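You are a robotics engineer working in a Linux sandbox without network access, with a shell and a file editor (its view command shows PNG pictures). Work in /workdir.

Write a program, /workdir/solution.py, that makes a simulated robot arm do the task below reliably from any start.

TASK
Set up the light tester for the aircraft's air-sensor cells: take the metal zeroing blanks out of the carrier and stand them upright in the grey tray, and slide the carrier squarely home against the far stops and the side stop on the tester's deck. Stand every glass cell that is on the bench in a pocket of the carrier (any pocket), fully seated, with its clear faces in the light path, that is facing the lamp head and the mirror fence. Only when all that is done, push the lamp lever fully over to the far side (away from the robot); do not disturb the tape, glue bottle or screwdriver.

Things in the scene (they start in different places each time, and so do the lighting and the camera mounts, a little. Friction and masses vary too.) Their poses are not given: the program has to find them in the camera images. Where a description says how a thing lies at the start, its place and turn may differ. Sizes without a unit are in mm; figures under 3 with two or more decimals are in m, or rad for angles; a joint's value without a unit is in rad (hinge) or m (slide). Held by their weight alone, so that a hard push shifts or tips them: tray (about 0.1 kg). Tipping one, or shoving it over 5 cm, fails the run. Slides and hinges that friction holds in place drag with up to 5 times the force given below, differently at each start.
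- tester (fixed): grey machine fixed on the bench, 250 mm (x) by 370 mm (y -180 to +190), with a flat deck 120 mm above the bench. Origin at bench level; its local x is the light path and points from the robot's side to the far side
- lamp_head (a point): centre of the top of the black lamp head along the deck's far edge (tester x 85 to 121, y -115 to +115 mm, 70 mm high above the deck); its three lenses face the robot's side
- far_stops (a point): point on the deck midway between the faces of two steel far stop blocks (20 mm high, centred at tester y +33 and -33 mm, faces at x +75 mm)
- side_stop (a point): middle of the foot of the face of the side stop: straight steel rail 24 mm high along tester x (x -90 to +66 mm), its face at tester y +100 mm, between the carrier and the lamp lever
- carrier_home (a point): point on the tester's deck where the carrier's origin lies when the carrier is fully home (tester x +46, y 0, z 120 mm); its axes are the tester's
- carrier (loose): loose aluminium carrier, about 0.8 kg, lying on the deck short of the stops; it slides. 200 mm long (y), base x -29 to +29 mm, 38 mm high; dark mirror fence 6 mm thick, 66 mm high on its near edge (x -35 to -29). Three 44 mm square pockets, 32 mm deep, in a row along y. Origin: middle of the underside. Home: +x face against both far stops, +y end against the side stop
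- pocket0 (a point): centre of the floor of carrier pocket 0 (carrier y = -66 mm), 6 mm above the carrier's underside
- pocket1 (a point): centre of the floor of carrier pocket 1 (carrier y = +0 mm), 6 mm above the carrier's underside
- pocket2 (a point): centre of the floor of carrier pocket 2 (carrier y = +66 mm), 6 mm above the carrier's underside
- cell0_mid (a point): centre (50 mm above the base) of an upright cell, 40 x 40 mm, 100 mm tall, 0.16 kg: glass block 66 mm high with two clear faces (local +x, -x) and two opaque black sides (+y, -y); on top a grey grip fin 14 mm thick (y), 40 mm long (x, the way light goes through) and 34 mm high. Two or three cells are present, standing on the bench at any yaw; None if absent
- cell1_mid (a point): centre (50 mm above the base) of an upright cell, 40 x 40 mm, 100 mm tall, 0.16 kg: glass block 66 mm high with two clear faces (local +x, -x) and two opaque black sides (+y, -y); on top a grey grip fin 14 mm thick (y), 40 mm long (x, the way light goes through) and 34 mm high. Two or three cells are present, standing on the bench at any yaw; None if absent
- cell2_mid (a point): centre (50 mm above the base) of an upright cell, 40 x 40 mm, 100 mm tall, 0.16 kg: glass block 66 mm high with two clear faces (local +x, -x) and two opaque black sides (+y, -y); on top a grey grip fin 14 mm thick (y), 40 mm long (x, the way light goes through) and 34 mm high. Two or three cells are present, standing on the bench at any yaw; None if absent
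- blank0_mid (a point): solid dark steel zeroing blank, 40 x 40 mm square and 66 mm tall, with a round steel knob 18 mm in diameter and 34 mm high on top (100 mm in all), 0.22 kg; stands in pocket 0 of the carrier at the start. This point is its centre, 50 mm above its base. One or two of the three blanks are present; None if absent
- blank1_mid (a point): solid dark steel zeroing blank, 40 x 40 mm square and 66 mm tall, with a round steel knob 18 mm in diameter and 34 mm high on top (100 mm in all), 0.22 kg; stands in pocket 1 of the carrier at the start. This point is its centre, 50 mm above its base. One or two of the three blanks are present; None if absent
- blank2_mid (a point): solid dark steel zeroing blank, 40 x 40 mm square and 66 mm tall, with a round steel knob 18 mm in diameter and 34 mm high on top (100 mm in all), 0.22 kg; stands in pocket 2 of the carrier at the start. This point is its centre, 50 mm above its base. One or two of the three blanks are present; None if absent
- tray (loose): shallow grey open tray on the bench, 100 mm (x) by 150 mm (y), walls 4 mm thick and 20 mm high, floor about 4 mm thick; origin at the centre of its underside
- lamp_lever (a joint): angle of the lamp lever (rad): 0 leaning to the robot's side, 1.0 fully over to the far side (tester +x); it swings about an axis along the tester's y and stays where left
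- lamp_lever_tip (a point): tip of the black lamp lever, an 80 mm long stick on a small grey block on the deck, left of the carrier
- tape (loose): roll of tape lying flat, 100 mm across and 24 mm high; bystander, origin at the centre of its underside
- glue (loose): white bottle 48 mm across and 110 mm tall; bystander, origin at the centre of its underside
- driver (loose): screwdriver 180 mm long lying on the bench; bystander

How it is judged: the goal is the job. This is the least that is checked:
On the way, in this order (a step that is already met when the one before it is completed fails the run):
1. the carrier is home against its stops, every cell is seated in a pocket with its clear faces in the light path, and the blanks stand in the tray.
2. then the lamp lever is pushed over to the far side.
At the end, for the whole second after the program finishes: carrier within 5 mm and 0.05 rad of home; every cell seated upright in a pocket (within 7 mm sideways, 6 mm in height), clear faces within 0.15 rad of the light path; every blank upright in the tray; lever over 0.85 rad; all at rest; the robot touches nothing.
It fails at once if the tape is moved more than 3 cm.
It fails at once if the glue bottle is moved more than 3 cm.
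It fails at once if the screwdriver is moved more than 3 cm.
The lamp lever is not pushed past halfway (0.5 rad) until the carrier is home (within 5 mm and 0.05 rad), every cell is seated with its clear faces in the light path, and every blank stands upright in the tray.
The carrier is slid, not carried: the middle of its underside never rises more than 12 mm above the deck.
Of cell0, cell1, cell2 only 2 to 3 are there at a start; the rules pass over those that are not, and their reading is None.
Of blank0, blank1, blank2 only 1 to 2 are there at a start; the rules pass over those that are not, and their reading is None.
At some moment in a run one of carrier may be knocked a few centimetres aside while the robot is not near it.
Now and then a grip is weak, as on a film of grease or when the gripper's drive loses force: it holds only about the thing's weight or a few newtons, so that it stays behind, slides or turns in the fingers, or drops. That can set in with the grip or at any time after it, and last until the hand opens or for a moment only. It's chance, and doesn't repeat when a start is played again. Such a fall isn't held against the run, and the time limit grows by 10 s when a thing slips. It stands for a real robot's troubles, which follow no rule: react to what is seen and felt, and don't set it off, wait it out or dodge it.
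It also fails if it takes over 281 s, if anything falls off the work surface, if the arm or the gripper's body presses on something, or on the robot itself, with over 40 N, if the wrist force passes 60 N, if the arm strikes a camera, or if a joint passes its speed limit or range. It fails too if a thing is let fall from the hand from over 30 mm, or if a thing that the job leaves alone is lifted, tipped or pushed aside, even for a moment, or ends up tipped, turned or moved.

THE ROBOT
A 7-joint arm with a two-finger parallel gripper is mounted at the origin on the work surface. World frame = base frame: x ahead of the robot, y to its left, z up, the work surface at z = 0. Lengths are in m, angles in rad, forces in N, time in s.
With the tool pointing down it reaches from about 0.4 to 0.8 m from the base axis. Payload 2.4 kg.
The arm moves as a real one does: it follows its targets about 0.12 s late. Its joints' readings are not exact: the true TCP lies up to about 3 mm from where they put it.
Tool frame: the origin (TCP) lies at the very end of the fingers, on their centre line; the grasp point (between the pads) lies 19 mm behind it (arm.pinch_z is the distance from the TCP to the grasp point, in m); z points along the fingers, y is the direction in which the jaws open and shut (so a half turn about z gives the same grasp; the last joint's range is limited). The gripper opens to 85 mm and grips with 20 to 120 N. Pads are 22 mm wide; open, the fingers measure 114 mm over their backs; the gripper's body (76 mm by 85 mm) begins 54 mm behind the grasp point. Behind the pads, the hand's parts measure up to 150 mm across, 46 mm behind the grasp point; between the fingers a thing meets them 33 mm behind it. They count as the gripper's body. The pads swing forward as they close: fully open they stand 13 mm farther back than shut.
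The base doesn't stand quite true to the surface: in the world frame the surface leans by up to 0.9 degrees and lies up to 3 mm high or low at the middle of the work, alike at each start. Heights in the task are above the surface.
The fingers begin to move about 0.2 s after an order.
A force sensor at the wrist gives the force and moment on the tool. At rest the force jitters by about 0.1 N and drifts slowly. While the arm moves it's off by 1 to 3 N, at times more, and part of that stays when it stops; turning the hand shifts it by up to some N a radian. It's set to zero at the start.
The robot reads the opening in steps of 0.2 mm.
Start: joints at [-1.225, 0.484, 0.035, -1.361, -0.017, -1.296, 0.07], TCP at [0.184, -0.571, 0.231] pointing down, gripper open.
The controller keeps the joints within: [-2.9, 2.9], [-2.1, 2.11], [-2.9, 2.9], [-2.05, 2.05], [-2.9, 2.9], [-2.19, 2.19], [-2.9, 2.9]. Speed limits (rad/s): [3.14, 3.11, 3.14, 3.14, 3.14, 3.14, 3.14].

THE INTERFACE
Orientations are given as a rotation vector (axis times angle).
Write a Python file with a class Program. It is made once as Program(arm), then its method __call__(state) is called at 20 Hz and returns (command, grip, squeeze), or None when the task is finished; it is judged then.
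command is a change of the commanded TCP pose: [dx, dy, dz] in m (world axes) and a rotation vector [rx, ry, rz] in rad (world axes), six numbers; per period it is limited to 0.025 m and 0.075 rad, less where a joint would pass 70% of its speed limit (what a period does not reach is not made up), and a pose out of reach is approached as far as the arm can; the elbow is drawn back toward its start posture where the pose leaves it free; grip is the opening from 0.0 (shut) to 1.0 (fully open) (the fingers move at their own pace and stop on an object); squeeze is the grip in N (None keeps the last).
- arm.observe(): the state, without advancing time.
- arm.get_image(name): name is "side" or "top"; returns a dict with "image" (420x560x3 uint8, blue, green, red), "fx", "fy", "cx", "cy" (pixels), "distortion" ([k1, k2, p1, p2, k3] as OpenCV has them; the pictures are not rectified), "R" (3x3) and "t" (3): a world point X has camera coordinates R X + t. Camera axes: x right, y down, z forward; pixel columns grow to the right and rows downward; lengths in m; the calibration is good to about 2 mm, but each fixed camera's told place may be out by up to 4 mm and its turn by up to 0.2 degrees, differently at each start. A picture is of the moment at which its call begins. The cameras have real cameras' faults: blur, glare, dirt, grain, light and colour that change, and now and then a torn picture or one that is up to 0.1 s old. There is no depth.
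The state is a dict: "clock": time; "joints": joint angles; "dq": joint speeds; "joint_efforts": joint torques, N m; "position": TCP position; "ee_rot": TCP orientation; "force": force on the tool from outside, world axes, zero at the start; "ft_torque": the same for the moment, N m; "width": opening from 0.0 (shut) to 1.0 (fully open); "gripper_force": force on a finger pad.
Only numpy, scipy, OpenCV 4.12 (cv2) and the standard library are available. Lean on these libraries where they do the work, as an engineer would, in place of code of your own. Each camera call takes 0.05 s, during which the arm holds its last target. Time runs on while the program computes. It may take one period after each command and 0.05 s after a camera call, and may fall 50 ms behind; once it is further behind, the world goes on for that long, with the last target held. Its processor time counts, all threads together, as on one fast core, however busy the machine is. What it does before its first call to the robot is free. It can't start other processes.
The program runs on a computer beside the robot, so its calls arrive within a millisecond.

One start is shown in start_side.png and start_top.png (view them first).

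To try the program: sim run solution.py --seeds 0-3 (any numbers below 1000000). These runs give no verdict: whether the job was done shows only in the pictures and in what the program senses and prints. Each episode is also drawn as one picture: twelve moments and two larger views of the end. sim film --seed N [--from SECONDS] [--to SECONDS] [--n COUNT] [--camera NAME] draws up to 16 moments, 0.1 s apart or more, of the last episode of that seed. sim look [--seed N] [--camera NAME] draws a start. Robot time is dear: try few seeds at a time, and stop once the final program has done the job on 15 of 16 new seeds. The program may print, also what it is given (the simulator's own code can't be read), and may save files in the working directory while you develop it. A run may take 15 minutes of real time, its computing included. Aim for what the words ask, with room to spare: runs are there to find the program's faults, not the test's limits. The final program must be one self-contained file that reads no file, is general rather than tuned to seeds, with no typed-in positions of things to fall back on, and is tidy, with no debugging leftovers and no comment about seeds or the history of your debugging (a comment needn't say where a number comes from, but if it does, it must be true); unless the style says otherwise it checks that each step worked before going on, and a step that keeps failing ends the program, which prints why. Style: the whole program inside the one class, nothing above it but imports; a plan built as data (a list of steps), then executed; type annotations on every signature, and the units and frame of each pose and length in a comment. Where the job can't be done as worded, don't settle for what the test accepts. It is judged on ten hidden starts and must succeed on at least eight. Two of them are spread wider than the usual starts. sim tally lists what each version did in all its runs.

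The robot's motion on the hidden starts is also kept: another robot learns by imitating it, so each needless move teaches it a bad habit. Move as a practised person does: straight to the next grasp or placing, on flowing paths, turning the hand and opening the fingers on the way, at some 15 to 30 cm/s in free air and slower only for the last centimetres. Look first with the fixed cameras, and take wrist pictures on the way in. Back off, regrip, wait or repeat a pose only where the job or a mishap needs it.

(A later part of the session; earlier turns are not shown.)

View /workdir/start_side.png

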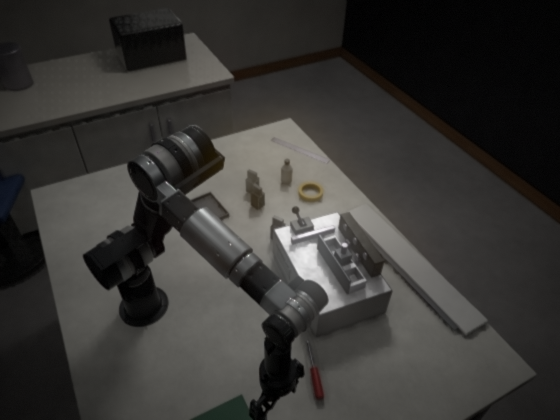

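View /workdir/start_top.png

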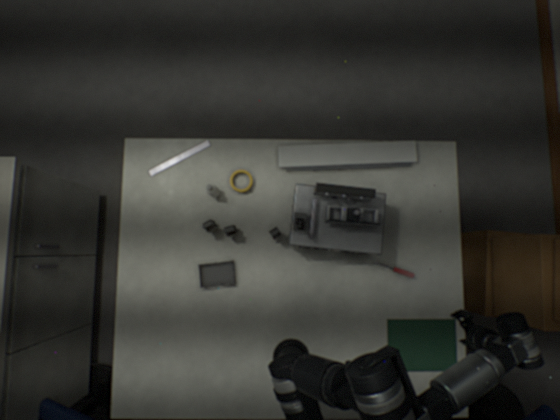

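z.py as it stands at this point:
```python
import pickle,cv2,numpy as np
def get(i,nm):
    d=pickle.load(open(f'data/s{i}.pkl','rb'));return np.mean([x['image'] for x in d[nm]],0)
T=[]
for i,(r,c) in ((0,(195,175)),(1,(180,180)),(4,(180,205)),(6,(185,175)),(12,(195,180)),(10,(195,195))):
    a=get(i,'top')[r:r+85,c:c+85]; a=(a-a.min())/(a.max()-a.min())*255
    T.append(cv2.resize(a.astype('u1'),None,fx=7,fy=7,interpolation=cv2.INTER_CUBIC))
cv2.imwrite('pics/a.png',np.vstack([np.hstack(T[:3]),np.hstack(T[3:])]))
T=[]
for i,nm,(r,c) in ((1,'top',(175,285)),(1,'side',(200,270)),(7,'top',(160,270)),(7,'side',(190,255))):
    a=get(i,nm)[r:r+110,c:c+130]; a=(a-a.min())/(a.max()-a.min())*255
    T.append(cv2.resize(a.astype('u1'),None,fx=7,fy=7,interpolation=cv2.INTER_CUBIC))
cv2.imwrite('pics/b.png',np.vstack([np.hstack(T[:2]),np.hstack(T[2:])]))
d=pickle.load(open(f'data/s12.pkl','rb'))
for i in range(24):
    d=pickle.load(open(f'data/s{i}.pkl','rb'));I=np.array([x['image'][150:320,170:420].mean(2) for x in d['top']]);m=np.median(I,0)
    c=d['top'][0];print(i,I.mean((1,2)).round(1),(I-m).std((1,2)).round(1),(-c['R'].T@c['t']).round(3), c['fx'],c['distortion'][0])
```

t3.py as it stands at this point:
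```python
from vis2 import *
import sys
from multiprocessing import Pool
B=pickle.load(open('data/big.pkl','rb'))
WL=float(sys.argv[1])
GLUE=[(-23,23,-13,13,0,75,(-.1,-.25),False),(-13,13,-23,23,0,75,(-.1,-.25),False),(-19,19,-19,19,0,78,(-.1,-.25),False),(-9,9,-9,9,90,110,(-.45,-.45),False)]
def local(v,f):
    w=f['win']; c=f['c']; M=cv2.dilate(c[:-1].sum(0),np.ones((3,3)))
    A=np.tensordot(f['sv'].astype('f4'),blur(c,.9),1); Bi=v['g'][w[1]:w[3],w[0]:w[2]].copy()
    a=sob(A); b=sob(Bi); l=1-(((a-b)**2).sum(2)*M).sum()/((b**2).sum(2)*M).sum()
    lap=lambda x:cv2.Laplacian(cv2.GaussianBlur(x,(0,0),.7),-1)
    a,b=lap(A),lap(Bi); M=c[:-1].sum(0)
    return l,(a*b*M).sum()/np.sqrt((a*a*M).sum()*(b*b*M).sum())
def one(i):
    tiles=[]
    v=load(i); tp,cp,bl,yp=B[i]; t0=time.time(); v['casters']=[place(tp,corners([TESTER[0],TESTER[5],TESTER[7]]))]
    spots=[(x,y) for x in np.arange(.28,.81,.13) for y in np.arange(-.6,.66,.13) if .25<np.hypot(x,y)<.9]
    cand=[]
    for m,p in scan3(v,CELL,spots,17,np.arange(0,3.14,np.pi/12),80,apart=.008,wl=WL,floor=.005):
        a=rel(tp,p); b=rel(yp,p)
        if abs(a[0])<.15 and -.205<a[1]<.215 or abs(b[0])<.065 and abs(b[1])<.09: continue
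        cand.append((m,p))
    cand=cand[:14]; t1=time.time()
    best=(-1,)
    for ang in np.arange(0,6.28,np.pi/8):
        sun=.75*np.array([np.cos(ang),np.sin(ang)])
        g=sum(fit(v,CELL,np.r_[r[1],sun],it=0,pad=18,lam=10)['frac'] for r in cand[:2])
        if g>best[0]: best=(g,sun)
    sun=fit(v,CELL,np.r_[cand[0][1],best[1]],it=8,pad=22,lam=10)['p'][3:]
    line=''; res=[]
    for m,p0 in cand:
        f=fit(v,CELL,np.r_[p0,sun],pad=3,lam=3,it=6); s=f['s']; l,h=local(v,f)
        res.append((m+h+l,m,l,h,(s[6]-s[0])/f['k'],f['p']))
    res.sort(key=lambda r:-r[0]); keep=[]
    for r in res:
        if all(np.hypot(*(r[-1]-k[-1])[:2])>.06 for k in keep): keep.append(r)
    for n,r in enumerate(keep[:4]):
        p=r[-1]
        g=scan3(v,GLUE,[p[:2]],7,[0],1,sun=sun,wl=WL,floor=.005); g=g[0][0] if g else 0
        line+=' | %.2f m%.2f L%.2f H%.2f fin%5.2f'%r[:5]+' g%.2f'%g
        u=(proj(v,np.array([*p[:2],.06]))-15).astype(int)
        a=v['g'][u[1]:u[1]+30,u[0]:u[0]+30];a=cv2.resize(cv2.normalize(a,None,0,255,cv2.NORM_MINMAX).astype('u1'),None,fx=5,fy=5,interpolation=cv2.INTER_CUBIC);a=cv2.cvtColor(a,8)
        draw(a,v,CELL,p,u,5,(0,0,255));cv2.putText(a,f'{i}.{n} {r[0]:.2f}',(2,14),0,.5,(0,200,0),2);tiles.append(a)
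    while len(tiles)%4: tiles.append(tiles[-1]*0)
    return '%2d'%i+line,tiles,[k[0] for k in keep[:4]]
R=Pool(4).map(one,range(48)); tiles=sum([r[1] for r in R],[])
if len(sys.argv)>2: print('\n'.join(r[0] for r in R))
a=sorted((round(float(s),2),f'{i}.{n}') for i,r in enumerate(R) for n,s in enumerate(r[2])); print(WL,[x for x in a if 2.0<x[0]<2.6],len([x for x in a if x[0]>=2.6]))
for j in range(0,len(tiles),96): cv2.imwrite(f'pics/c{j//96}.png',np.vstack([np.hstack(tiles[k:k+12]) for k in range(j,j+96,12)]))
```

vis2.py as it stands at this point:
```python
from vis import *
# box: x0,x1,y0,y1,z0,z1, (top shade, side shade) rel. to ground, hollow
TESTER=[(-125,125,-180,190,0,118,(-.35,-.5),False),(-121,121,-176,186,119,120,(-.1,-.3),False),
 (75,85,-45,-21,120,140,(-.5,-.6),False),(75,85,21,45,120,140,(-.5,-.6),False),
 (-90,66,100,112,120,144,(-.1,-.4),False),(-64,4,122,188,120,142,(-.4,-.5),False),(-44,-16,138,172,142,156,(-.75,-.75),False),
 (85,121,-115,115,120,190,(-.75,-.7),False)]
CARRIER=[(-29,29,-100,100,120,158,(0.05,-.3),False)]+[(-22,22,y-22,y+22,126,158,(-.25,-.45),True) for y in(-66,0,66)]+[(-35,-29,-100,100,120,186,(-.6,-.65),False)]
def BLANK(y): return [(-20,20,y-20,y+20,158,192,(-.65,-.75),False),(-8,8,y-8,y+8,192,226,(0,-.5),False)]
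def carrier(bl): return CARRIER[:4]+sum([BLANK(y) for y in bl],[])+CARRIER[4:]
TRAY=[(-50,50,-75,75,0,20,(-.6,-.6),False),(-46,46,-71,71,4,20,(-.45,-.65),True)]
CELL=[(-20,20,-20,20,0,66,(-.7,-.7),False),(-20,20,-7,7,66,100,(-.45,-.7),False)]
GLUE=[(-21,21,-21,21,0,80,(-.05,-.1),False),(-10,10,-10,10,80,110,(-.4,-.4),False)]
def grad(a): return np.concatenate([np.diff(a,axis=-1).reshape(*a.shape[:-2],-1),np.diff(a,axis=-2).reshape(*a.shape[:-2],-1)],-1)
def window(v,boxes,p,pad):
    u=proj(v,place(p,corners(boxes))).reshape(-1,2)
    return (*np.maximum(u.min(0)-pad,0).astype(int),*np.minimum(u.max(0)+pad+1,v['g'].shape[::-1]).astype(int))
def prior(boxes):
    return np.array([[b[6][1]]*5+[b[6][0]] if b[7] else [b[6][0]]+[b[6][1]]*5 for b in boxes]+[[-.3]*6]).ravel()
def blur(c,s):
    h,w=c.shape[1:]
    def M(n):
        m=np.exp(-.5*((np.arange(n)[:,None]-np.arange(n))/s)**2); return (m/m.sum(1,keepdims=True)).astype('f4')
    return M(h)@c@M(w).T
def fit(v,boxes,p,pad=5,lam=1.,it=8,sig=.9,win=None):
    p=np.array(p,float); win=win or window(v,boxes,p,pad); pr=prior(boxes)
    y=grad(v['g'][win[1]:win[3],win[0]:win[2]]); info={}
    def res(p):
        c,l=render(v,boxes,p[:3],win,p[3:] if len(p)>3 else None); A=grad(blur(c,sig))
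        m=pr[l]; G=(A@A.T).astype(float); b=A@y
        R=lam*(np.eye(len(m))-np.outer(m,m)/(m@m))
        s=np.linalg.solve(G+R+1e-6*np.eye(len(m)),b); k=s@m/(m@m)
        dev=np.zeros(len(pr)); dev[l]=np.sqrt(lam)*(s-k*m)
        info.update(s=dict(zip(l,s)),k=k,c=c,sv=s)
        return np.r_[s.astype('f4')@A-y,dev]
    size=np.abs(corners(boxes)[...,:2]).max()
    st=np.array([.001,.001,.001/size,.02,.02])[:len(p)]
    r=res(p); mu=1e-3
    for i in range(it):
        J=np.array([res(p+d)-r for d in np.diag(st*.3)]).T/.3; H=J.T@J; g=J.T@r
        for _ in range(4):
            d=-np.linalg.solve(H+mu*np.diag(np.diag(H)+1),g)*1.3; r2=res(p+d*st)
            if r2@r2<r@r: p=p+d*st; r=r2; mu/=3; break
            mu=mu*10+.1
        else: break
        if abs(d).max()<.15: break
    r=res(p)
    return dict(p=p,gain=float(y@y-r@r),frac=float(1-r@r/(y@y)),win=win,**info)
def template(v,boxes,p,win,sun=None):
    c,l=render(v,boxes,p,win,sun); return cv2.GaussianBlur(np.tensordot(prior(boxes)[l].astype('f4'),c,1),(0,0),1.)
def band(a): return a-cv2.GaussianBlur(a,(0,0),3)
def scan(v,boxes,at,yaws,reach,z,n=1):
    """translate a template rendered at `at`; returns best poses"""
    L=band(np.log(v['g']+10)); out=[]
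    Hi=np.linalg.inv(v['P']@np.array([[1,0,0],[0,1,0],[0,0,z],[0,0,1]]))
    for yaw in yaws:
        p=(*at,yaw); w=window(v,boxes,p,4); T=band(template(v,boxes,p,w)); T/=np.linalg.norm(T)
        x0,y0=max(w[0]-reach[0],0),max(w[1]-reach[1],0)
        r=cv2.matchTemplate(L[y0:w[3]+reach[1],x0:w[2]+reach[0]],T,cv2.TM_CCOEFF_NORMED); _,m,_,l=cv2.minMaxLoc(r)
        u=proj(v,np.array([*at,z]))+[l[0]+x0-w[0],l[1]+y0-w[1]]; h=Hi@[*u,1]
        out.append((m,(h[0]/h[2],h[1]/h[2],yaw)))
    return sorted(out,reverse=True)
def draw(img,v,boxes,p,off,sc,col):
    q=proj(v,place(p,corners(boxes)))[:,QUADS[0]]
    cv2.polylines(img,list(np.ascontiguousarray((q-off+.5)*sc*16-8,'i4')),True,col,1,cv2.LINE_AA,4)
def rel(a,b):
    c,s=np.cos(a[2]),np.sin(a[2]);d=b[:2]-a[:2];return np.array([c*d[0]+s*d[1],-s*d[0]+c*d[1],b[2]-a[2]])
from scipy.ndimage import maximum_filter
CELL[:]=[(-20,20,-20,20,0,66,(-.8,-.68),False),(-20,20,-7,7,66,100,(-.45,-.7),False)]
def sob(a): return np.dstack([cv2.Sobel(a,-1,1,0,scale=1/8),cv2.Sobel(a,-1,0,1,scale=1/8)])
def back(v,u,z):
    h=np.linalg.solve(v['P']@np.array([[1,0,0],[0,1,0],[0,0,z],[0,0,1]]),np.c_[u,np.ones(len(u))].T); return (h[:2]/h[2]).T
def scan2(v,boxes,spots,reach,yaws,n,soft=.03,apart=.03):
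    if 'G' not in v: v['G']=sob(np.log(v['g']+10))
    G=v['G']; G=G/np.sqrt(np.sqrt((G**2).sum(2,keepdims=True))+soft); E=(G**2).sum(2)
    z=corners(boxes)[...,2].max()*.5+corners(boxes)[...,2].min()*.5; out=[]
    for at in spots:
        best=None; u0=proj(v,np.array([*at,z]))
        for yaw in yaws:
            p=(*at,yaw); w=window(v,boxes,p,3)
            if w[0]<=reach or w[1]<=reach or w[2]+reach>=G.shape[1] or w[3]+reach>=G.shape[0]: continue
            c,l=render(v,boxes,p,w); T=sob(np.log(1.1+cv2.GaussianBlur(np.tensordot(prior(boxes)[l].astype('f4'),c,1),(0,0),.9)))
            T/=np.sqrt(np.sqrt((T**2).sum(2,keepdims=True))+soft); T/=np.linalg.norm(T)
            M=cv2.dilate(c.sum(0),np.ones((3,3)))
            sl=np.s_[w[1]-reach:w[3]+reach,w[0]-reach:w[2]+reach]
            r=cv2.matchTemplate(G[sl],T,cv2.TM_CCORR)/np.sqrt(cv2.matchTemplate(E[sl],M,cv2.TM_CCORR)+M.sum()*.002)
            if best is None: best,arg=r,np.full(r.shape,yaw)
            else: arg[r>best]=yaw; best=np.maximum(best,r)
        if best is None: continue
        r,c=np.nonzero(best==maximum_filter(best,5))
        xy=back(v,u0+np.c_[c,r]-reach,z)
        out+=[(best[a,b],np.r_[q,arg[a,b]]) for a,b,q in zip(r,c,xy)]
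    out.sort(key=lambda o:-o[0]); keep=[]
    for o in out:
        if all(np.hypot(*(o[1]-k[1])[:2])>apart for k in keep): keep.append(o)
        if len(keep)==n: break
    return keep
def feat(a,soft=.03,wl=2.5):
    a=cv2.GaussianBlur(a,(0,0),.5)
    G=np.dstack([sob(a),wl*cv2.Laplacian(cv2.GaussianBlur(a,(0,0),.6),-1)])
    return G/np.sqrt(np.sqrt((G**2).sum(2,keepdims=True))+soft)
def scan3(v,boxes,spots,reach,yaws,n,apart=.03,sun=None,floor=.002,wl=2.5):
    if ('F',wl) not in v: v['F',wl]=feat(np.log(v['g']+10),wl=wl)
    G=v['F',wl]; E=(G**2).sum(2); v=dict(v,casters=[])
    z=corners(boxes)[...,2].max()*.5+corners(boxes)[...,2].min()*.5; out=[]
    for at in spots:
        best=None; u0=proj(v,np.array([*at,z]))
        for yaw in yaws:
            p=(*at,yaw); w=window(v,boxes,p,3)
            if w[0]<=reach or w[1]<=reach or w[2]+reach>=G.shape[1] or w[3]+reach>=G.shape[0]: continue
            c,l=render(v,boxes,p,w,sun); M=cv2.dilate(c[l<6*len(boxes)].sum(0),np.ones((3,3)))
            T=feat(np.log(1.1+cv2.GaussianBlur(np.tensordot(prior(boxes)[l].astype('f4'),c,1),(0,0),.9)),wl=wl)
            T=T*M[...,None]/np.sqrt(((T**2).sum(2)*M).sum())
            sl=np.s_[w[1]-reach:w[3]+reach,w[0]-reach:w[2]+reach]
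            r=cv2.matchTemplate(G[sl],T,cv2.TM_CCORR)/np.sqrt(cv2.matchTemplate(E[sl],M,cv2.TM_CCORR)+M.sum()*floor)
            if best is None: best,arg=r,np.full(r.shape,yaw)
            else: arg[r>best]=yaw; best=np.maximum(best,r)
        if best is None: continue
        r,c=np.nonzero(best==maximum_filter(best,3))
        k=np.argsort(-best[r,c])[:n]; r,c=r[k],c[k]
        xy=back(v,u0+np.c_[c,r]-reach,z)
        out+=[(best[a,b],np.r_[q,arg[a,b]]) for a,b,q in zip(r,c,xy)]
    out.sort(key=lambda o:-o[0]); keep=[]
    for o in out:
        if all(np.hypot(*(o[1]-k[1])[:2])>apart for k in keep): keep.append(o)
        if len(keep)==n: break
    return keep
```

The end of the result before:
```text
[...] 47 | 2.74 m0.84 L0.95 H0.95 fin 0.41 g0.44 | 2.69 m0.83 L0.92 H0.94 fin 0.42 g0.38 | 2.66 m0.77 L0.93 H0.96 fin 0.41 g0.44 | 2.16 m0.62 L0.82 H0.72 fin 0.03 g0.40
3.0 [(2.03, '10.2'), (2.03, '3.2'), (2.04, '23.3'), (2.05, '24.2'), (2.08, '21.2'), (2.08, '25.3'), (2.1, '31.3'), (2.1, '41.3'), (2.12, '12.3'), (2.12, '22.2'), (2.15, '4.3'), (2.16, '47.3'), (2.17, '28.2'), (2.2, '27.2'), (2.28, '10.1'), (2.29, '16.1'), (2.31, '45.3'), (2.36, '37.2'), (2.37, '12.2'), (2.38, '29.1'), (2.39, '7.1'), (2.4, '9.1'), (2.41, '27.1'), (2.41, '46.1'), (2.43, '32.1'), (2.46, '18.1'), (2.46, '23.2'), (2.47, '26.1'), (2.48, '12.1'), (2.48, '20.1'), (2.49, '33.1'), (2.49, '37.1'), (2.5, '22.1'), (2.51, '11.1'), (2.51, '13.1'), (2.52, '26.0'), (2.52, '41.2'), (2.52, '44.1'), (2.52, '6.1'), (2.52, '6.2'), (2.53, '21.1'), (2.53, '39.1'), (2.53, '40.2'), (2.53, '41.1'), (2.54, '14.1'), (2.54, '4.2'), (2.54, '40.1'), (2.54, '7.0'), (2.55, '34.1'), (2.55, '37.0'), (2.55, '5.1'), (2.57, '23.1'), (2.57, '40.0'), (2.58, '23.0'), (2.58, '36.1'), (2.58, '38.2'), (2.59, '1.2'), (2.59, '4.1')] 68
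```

```bash
cd /workdir; cat > z.py <<'E'
from vis2 import *
T=[]
for nm in('top','side'):
  for i,X in ((10,(.495,.30,.05)),(30,(.5,.3,.05)),(16,(.48,.11,.05))):
    v=load(i,nm);u=(proj(v,np.array(X))-40).astype(int)
    a=v['bgr'][u[1]:u[1]+80,u[0]:u[0]+80]; a=(a-a.min())/(a.max()-a.min())*255
    T.append(cv2.resize(a.astype('u1'),None,fx=7,fy=7,interpolation=cv2.INTER_CUBIC))
cv2.imwrite('pics/a.png',np.vstack([np.hstack(T[:3]),np.hstack(T[3:])]))
E
python3 z.py
```

View /workdir/pics/a.png

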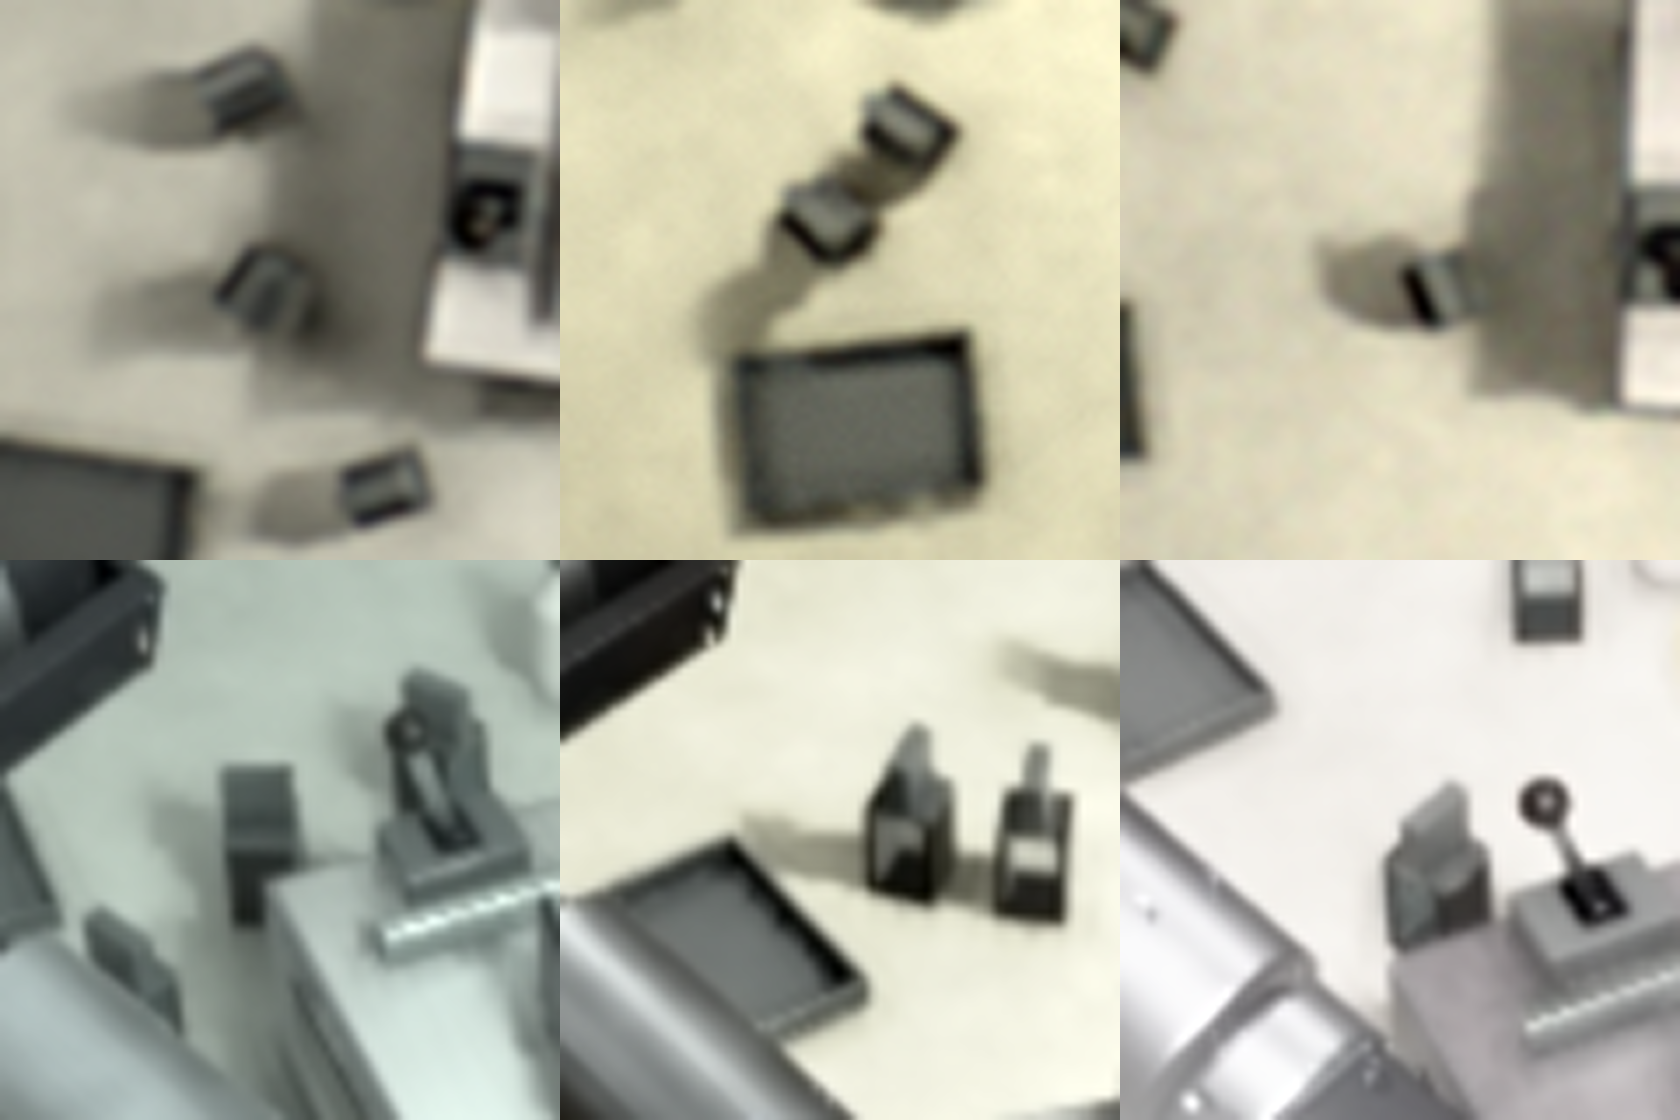

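```bash
cd /workdir; cat > t5.py <<'E'
from vis2 import *
import sys
from multiprocessing import Pool
exec(open('t3.py').read().split('def one')[0].replace('float(sys.argv[1])','2.'))
C2=[(-20,20,-20,20,0,66,(-.75,-.68),False),(-20,20,0,20,66,66,(-.75,-.68),False),(-20,20,-7,7,66,100,(-.45,-.7),False)]
def one(i):
    v=load(i); tp,cp,bl,yp=B[i]; v['casters']=[place(tp,corners([TESTER[0],TESTER[5],TESTER[7]]))]
    spots=[(x,y) for x in np.arange(.28,.81,.13) for y in np.arange(.05,.6,.13)]
    cand=[c for c in scan3(v,CELL,spots,17,np.arange(0,3.14,np.pi/12),3,apart=.06,wl=WL,floor=.005) if c[0]>.7]
    best=(-1,)
    for ang in np.arange(0,6.28,np.pi/8):
        sun=.75*np.array([np.cos(ang),np.sin(ang)])
        g=sum(fit(v,CELL,np.r_[r[1],sun],it=0,pad=18,lam=10)['frac'] for r in cand[:2])
        if g>best[0]: best=(g,sun)
    sun=fit(v,CELL,np.r_[cand[0][1],best[1]],it=8,pad=22,lam=10)['p'][3:]; out=[]
    for m,p in cand:
        f=fit(v,C2,np.r_[p,sun],pad=3,lam=.5,it=10); s=f['s']; a=f['p'][2]; sl=np.array([[np.cos(a),np.sin(a)],[-np.sin(a),np.cos(a)]])@sun
        for l,x in s.items():
            if l<18 and f['c'][list(s).index(l)].sum()>8: out.append((l,x/f['k'],*sl))
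            if l==18: out.append((l,x/f['k'],*sl))
    return out
R=np.array(sum(Pool(4).map(one,range(48)),[]))
for l in np.unique(R[:,0]):
    r=R[R[:,0]==l]; A=np.c_[np.ones(len(r)),r[:,2:]]; c=np.linalg.lstsq(A,r[:,1],rcond=None)[0]
    print(int(l)//6,int(l)%6,len(r),c.round(2),'sd',r[:,1].std().round(2),(A@c-r[:,1]).std().round(2))
E
python3 t5.py
```

```text
0 0 108 [-0.8  -0.01  0.17] sd 0.13 0.1
0 1 3 [-0.64 -0.22 -0.02] sd 0.13 0.0
0 2 69 [-0.72  0.1   0.  ] sd 0.1 0.09
0 3 47 [-0.57 -0.06 -0.04] sd 0.09 0.08
0 4 31 [-0.54 -0.06  0.06] sd 0.12 0.11
1 0 106 [-0.79 -0.05 -0.15] sd 0.16 0.13
2 0 108 [-0.45 -0.03  0.04] sd 0.08 0.08
2 2 3 [-1.38  0.3  -1.4 ] sd 0.11 0.0
2 3 41 [-0.74 -0.02 -0.09] sd 0.1 0.08
2 4 23 [-0.73 -0.09  0.11] sd 0.11 0.09
3 0 108 [-0.43  0.07  0.  ] sd 0.09 0.08
```

```bash
cd /workdir; python3 - <<'E'
s=open('vis2.py').read()
s+='''
def cellm(yaw,sun):
    k=0 if sun is None else float(np.clip(.3*(sun[1]*np.cos(yaw)-sun[0]*np.sin(yaw)),-.16,.16))
    return [(-20,20,-20,20,0,66,(-.77+k,-.66),False),(-20,20,0,20,66,66,(-.77-k,-.66),False),(-20,20,-7,7,66,100,(-.45,-.72),False)]
'''
s=s.replace("            c,l=render(v,boxes,p,w,sun); M=cv2.dilate(c[l<6","            if len(boxes)==3 and boxes[1][4]==66: boxes=cellm(yaw,sun)\n            c,l=render(v,boxes,p,w,sun); M=cv2.dilate(c[l<6").replace("[[-.3]*6]","[[-.38]*6]")
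open('vis2.py','w').write(s)
s=open('t3.py').read()
s=s.replace("80,apart=.008","30,apart=.04").replace("cand[:14]","cand[:7]")
s=s.replace("""    for m,p0 in cand:
        f=fit(v,CELL,np.r_[p0,sun],pad=3,lam=3,it=6); s=f['s']; l,h=local(v,f)
        res.append((m+h+l,m,l,h,(s[6]-s[0])/f['k'],f['p']))""","""    vs=load(i,'side')
    for _,site in cand:
      for m,p0 in scan3(v,cellm(0,None),[site[:2]],8,np.arange(0,3.14,np.pi/12),3,apart=.006,sun=sun,wl=WL,floor=.005):
        f=fit(v,cellm(p0[2],sun),np.r_[p0,sun],pad=3,lam=3,it=6); s=f['s']; l,h=local(v,f)
        sd=scan3(vs,CELL,[f['p'][:2]],2,[f['p'][2]],1,wl=0,floor=.005); sd=sd[0][0] if sd else 0
        res.append((m+h+l,m,l,h,(s[12]-(s[0]+s[6])/2)/f['k'],sd,f['p']))""")
s=s.replace("""        g=scan3(v,GLUE,[p[:2]],7,[0],1,sun=sun,wl=WL,floor=.005); g=g[0][0] if g else 0\n""","        g=r[5]\n").replace("' g%.2f'","' S%.2f'")
open('t3.py','w').write(s)
E
python3 t3.py 2 v
```

```text
 0 | 2.72 m0.81 L0.95 H0.96 fin 0.31 S0.77 | 2.66 m0.79 L0.93 H0.94 fin 0.38 S0.71 | 2.64 m0.80 L0.92 H0.92 fin 0.32 S0.48 | 1.77 m0.37 L0.60 H0.81 fin 0.92 S0.25
 1 | 2.71 m0.85 L0.93 H0.93 fin 0.34 S0.69 | 2.67 m0.82 L0.93 H0.92 fin 0.26 S0.79 | 2.67 m0.81 L0.92 H0.94 fin 0.35 S0.86 | 1.86 m0.49 L0.66 H0.70 fin 0.53 S0.15
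 2 | 2.79 m0.88 L0.96 H0.95 fin 0.26 S0.70 | 2.65 m0.80 L0.93 H0.92 fin 0.27 S0.77 | 1.88 m0.54 L0.57 H0.77 fin 0.64 S0.19 | 1.88 m0.55 L0.58 H0.74 fin 0.33 S-0.03
 3 | 2.75 m0.91 L0.90 H0.94 fin 0.42 S0.67 | 2.66 m0.81 L0.93 H0.92 fin 0.31 S0.58 | 2.08 m0.66 L0.69 H0.73 fin 0.33 S0.14 | 1.88 m0.53 L0.61 H0.74 fin 0.15 S0.11
 4 | 2.77 m0.85 L0.95 H0.96 fin 0.40 S0.24 | 2.64 m0.82 L0.89 H0.93 fin 0.49 S0.54 | 2.61 m0.80 L0.90 H0.91 fin 0.43 S0.77 | 2.17 m0.65 L0.81 H0.70 fin 0.05 S0.74
 5 | 2.80 m0.88 L0.96 H0.95 fin 0.28 S0.33 | 2.56 m0.75 L0.91 H0.91 fin 0.22 S0.84 | 1.87 m0.54 L0.59 H0.74 fin 1.15 S0.28 | 1.84 m0.57 L0.53 H0.74 fin 0.35 S0.05
 6 | 2.71 m0.88 L0.92 H0.91 fin 0.31 S0.79 | 2.65 m0.83 L0.93 H0.89 fin 0.25 S0.70 | 2.60 m0.82 L0.89 H0.88 fin 0.32 S0.84 | 2.06 m0.53 L0.81 H0.72 fin-0.16 S0.48
 7 | 2.71 m0.88 L0.91 H0.92 fin 0.40 S0.79 | 2.54 m0.83 L0.87 H0.83 fin 0.35 S0.78 | 1.84 m0.62 L0.50 H0.72 fin 0.32 S0.01 | 1.83 m0.41 L0.57 H0.85 fin 0.99 S-0.01
 8 | 2.71 m0.86 L0.94 H0.91 fin 0.28 S0.87 | 2.63 m0.77 L0.93 H0.92 fin 0.27 S0.40 | 2.60 m0.78 L0.91 H0.90 fin 0.33 S0.82 | 1.77 m0.44 L0.57 H0.76 fin 0.48 S0.29
 9 | 2.57 m0.79 L0.87 H0.91 fin 0.39 S0.72 | 2.27 m0.53 L0.82 H0.92 fin 0.63 S0.20 | 1.93 m0.61 L0.68 H0.64 fin 0.24 S0.27 | 1.86 m0.51 L0.52 H0.84 fin 0.35 S0.07
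10 | 2.64 m0.82 L0.91 H0.92 fin 0.35 S0.54 | 2.41 m0.77 L0.78 H0.86 fin 0.44 S0.64 | 2.02 m0.51 L0.66 H0.85 fin 0.38 S0.70 | 1.83 m0.52 L0.56 H0.75 fin 0.23 S0.04
11 | 2.74 m0.88 L0.94 H0.92 fin 0.32 S0.80 | 2.71 m0.90 L0.87 H0.95 fin 0.45 S0.66 | 2.21 m0.49 L0.79 H0.93 fin-0.81 S0.27 | 1.82 m0.54 L0.54 H0.74 fin 0.60 S0.29
12 | 2.57 m0.78 L0.87 H0.92 fin 0.51 S0.85 | 2.46 m0.79 L0.82 H0.84 fin 0.35 S0.83 | 2.43 m0.77 L0.86 H0.81 fin 0.18 S0.85 | 2.04 m0.62 L0.71 H0.71 fin 0.25 S0.30
13 | 2.74 m0.86 L0.94 H0.94 fin 0.32 S0.16 | 2.67 m0.83 L0.91 H0.92 fin 0.34 S0.83 | 2.17 m0.54 L0.72 H0.91 fin 0.18 S-0.00 | 1.94 m0.52 L0.60 H0.82 fin 1.22 S0.17
14 | 2.74 m0.86 L0.93 H0.94 fin 0.34 S0.36 | 2.73 m0.82 L0.96 H0.95 fin 0.25 S0.82 | 1.92 m0.35 L0.67 H0.90 fin 0.31 S0.39 | 1.79 m0.51 L0.56 H0.72 fin 1.19 S0.14
15 | 2.78 m0.88 L0.95 H0.95 fin 0.31 S0.77 | 2.69 m0.83 L0.93 H0.93 fin 0.33 S0.85 | 1.85 m0.40 L0.57 H0.88 fin 0.07 S-0.08 | 1.81 m0.52 L0.54 H0.76 fin 1.22 S0.40
16 | 2.81 m0.90 L0.95 H0.96 fin 0.37 S0.79 | 2.65 m0.82 L0.87 H0.96 fin 0.43 S0.69 | 1.97 m0.48 L0.59 H0.90 fin 1.63 S0.14 | 1.88 m0.47 L0.56 H0.85 fin 0.38 S0.49
17 | 2.75 m0.88 L0.95 H0.92 fin 0.26 S0.91 | 2.74 m0.85 L0.95 H0.95 fin 0.29 S0.65 | 2.65 m0.80 L0.94 H0.91 fin 0.28 S0.87 | 1.84 m0.50 L0.53 H0.82 fin 0.74 S0.26
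18 | 2.61 m0.76 L0.93 H0.92 fin 0.41 S0.70 | 2.57 m0.80 L0.86 H0.90 fin 0.42 S0.36 | 1.81 m0.49 L0.68 H0.64 fin 0.28 S0.31 | 1.78 m0.53 L0.56 H0.69 fin 0.76 S0.23
19 | 2.68 m0.84 L0.92 H0.93 fin 0.28 S0.80 | 2.54 m0.76 L0.88 H0.90 fin 0.33 S0.84 | 1.93 m0.66 L0.69 H0.58 fin 0.24 S0.18 | 1.69 m0.50 L0.52 H0.67 fin 0.51 S0.14
20 | 2.71 m0.88 L0.93 H0.90 fin 0.27 S0.80 | 2.50 m0.69 L0.90 H0.91 fin 0.37 S0.37 | 2.27 m0.56 L0.78 H0.94 fin 0.04 S0.15 | 1.89 m0.56 L0.53 H0.80 fin 0.72 S0.35
21 | 2.76 m0.90 L0.93 H0.93 fin 0.29 S0.68 | 2.74 m0.92 L0.88 H0.94 fin 0.36 S0.78 | 2.07 m0.60 L0.78 H0.69 fin-0.02 S0.65 | 1.88 m0.52 L0.58 H0.78 fin 0.72 S0.33
22 | 2.75 m0.86 L0.95 H0.94 fin 0.29 S0.87 | 2.58 m0.81 L0.91 H0.86 fin 0.28 S0.95 | 2.22 m0.63 L0.84 H0.75 fin-0.03 S0.67 | 1.93 m0.40 L0.61 H0.92 fin-29.50 S0.12
23 | 2.76 m0.85 L0.95 H0.96 fin 0.47 S0.65 | 2.69 m0.81 L0.94 H0.94 fin 0.32 S0.76 | 2.57 m0.73 L0.89 H0.95 fin 0.37 S0.24 | 1.86 m0.42 L0.56 H0.88 fin 1.13 S0.12
24 | 2.79 m0.88 L0.95 H0.95 fin 0.40 S0.85 | 2.79 m0.89 L0.95 H0.94 fin 0.32 S0.41 | 2.06 m0.46 L0.68 H0.92 fin 0.12 S0.12 | 1.95 m0.62 L0.62 H0.72 fin 0.13 S0.37
25 | 2.83 m0.89 L0.96 H0.97 fin 0.32 S0.77 | 2.77 m0.86 L0.96 H0.96 fin 0.35 S0.61 | 2.68 m0.83 L0.92 H0.93 fin 0.28 S0.72 | 1.91 m0.51 L0.61 H0.80 fin 0.19 S0.19
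26 | 2.68 m0.85 L0.91 H0.92 fin 0.36 S0.35 | 2.52 m0.76 L0.87 H0.89 fin 0.42 S0.85 | 1.92 m0.61 L0.67 H0.64 fin 0.48 S0.68 | 1.79 m0.55 L0.53 H0.72 fin 0.78 S0.20
27 | 2.82 m0.91 L0.95 H0.96 fin 0.44 S0.79 | 2.50 m0.78 L0.87 H0.85 fin 0.41 S0.83 | 2.19 m0.43 L0.84 H0.92 fin 0.12 S0.01 | 1.82 m0.52 L0.57 H0.72 fin 1.04 S0.45
28 | 2.75 m0.89 L0.92 H0.93 fin 0.32 S0.72 | 2.74 m0.86 L0.94 H0.94 fin 0.23 S0.53 | 2.21 m0.69 L0.78 H0.74 fin 0.20 S0.70 | 1.97 m0.55 L0.65 H0.78 fin 0.41 S0.40
29 | 2.65 m0.83 L0.93 H0.89 fin 0.26 S0.83 | 2.48 m0.74 L0.82 H0.91 fin 0.45 S0.78 | 1.87 m0.51 L0.56 H0.80 fin 0.93 S-0.21 | 1.79 m0.42 L0.48 H0.89 fin 0.11 S0.29
30 | 2.77 m0.85 L0.95 H0.97 fin 0.40 S0.74 | 2.35 m0.68 L0.74 H0.93 fin 0.41 S0.74 | 2.04 m0.45 L0.68 H0.91 fin 1.27 S0.02 | 1.84 m0.53 L0.57 H0.73 fin 0.57 S0.32
31 | 2.74 m0.88 L0.93 H0.93 fin 0.35 S0.61 | 2.67 m0.81 L0.94 H0.93 fin 0.34 S0.65 | 2.61 m0.74 L0.93 H0.94 fin 0.39 S0.58 | 2.09 m0.69 L0.70 H0.71 fin 0.28 S0.08
32 | 2.80 m0.88 L0.96 H0.96 fin 0.24 S0.80 | 2.51 m0.67 L0.91 H0.93 fin 0.40 S0.70 | 1.86 m0.44 L0.64 H0.78 fin 0.33 S0.35 | 1.82 m0.45 L0.58 H0.79 fin 0.06 S0.43
33 | 2.74 m0.83 L0.95 H0.96 fin 0.31 S0.65 | 2.69 m0.83 L0.92 H0.94 fin 0.34 S0.82 | 2.20 m0.54 L0.76 H0.90 fin 1.61 S0.14 | 1.78 m0.53 L0.56 H0.70 fin 0.66 S0.19
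34 | 2.69 m0.80 L0.95 H0.94 fin 0.36 S0.91 | 2.50 m0.68 L0.88 H0.94 fin 0.30 S0.60 | 1.76 m0.51 L0.48 H0.78 fin 0.90 S0.28 | 1.75 m0.41 L0.54 H0.80 fin 0.50 S0.27
35 | 2.80 m0.89 L0.95 H0.96 fin 0.34 S0.64 | 2.67 m0.82 L0.92 H0.93 fin 0.31 S0.72 | 1.99 m0.54 L0.62 H0.83 fin 0.16 S0.17 | 1.77 m0.55 L0.64 H0.59 fin 0.01 S0.18
36 | 2.73 m0.89 L0.90 H0.94 fin 0.27 S0.86 | 2.73 m0.86 L0.93 H0.94 fin 0.29 S0.78 | 1.83 m0.48 L0.51 H0.84 fin 0.72 S0.22 | 1.74 m0.42 L0.52 H0.80 fin 0.82 S0.12
37 | 2.66 m0.88 L0.89 H0.89 fin 0.44 S0.57 | 2.54 m0.84 L0.84 H0.85 fin 0.41 S0.86 | 2.43 m0.79 L0.81 H0.83 fin 0.31 S0.81 | 1.83 m0.52 L0.55 H0.76 fin 0.13 S-0.14
38 | 2.73 m0.86 L0.92 H0.95 fin 0.43 S0.76 | 2.69 m0.85 L0.91 H0.94 fin 0.33 S0.80 | 2.60 m0.79 L0.92 H0.88 fin 0.26 S0.88 | 1.90 m0.55 L0.68 H0.67 fin 0.46 S0.20
39 | 2.82 m0.90 L0.96 H0.96 fin 0.31 S0.85 | 2.53 m0.69 L0.90 H0.94 fin 0.25 S0.60 | 1.95 m0.49 L0.64 H0.83 fin 0.11 S0.06 | 1.89 m0.44 L0.58 H0.87 fin 1.35 S0.07
40 | 2.67 m0.84 L0.91 H0.92 fin 0.30 S0.46 | 2.59 m0.82 L0.90 H0.87 fin 0.30 S0.74 | 2.57 m0.85 L0.89 H0.83 fin 0.33 S0.82 | 1.96 m0.62 L0.54 H0.80 fin 0.32 S0.24
41 | 2.74 m0.85 L0.94 H0.95 fin 0.34 S0.80 | 2.68 m0.81 L0.93 H0.94 fin 0.35 S0.08 | 2.67 m0.79 L0.94 H0.94 fin 0.23 S0.45 | 2.09 m0.42 L0.74 H0.94 fin 0.10 S0.38
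42 | 2.73 m0.89 L0.89 H0.95 fin 0.40 S0.65 | 2.72 m0.87 L0.93 H0.91 fin 0.33 S0.65 | 1.99 m0.58 L0.70 H0.71 fin 0.07 S-0.18 | 1.89 m0.54 L0.69 H0.66 fin 0.00 S0.07
43 | 2.79 m0.88 L0.95 H0.96 fin 0.41 S0.73 | 2.73 m0.87 L0.94 H0.93 fin 0.30 S0.81 | 1.93 m0.53 L0.67 H0.72 fin 0.63 S0.10 | 1.71 m0.49 L0.61 H0.62 fin 0.57 S0.18
44 | 2.66 m0.84 L0.90 H0.92 fin 0.43 S0.47 | 2.58 m0.78 L0.90 H0.90 fin 0.39 S0.80 | 1.81 m0.51 L0.56 H0.74 fin 0.71 S0.26 | 1.77 m0.42 L0.54 H0.81 fin 1.75 S0.32
45 | 2.78 m0.89 L0.94 H0.95 fin 0.40 S0.75 | 2.77 m0.85 L0.95 H0.96 fin 0.38 S0.81 | 2.70 m0.84 L0.92 H0.93 fin 0.36 S0.87 | 2.31 m0.64 L0.88 H0.79 fin 0.03 S0.80
46 | 2.79 m0.92 L0.93 H0.93 fin 0.34 S0.74 | 2.55 m0.78 L0.89 H0.89 fin 0.33 S0.81 | 2.02 m0.33 L0.83 H0.86 fin 0.11 S0.26 | 1.71 m0.50 L0.48 H0.73 fin 0.13 S-0.01
47 | 2.74 m0.86 L0.94 H0.93 fin 0.37 S0.85 | 2.70 m0.86 L0.91 H0.93 fin 0.40 S0.77 | 2.65 m0.77 L0.92 H0.95 fin 0.41 S0.68 | 2.28 m0.72 L0.73 H0.83 fin 0.34 S0.51
2.0 [(2.02, '10.2'), (2.02, '46.2'), (2.04, '12.3'), (2.04, '30.2'), (2.06, '24.2'), (2.06, '6.3'), (2.07, '21.2'), (2.08, '3.2'), (2.09, '31.3'), (2.09, '41.3'), (2.17, '13.2'), (2.17, '4.3'), (2.19, '27.2'), (2.2, '33.2'), (2.21, '11.2'), (2.21, '28.2'), (2.22, '22.2'), (2.27, '20.2'), (2.27, '9.1'), (2.28, '47.3'), (2.31, '45.3'), (2.35, '30.1'), (2.41, '10.1'), (2.43, '12.2'), (2.43, '37.2'), (2.46, '12.1'), (2.48, '29.1'), (2.5, '20.1'), (2.5, '27.1'), (2.5, '34.1'), (2.51, '32.1'), (2.52, '26.1'), (2.53, '39.1'), (2.54, '19.1'), (2.54, '37.1'), (2.54, '7.1'), (2.55, '46.1'), (2.56, '5.1'), (2.57, '12.0'), (2.57, '18.1'), (2.57, '23.2'), (2.57, '40.2'), (2.57, '9.0'), (2.58, '22.1'), (2.58, '44.1'), (2.59, '40.1')] 86
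```

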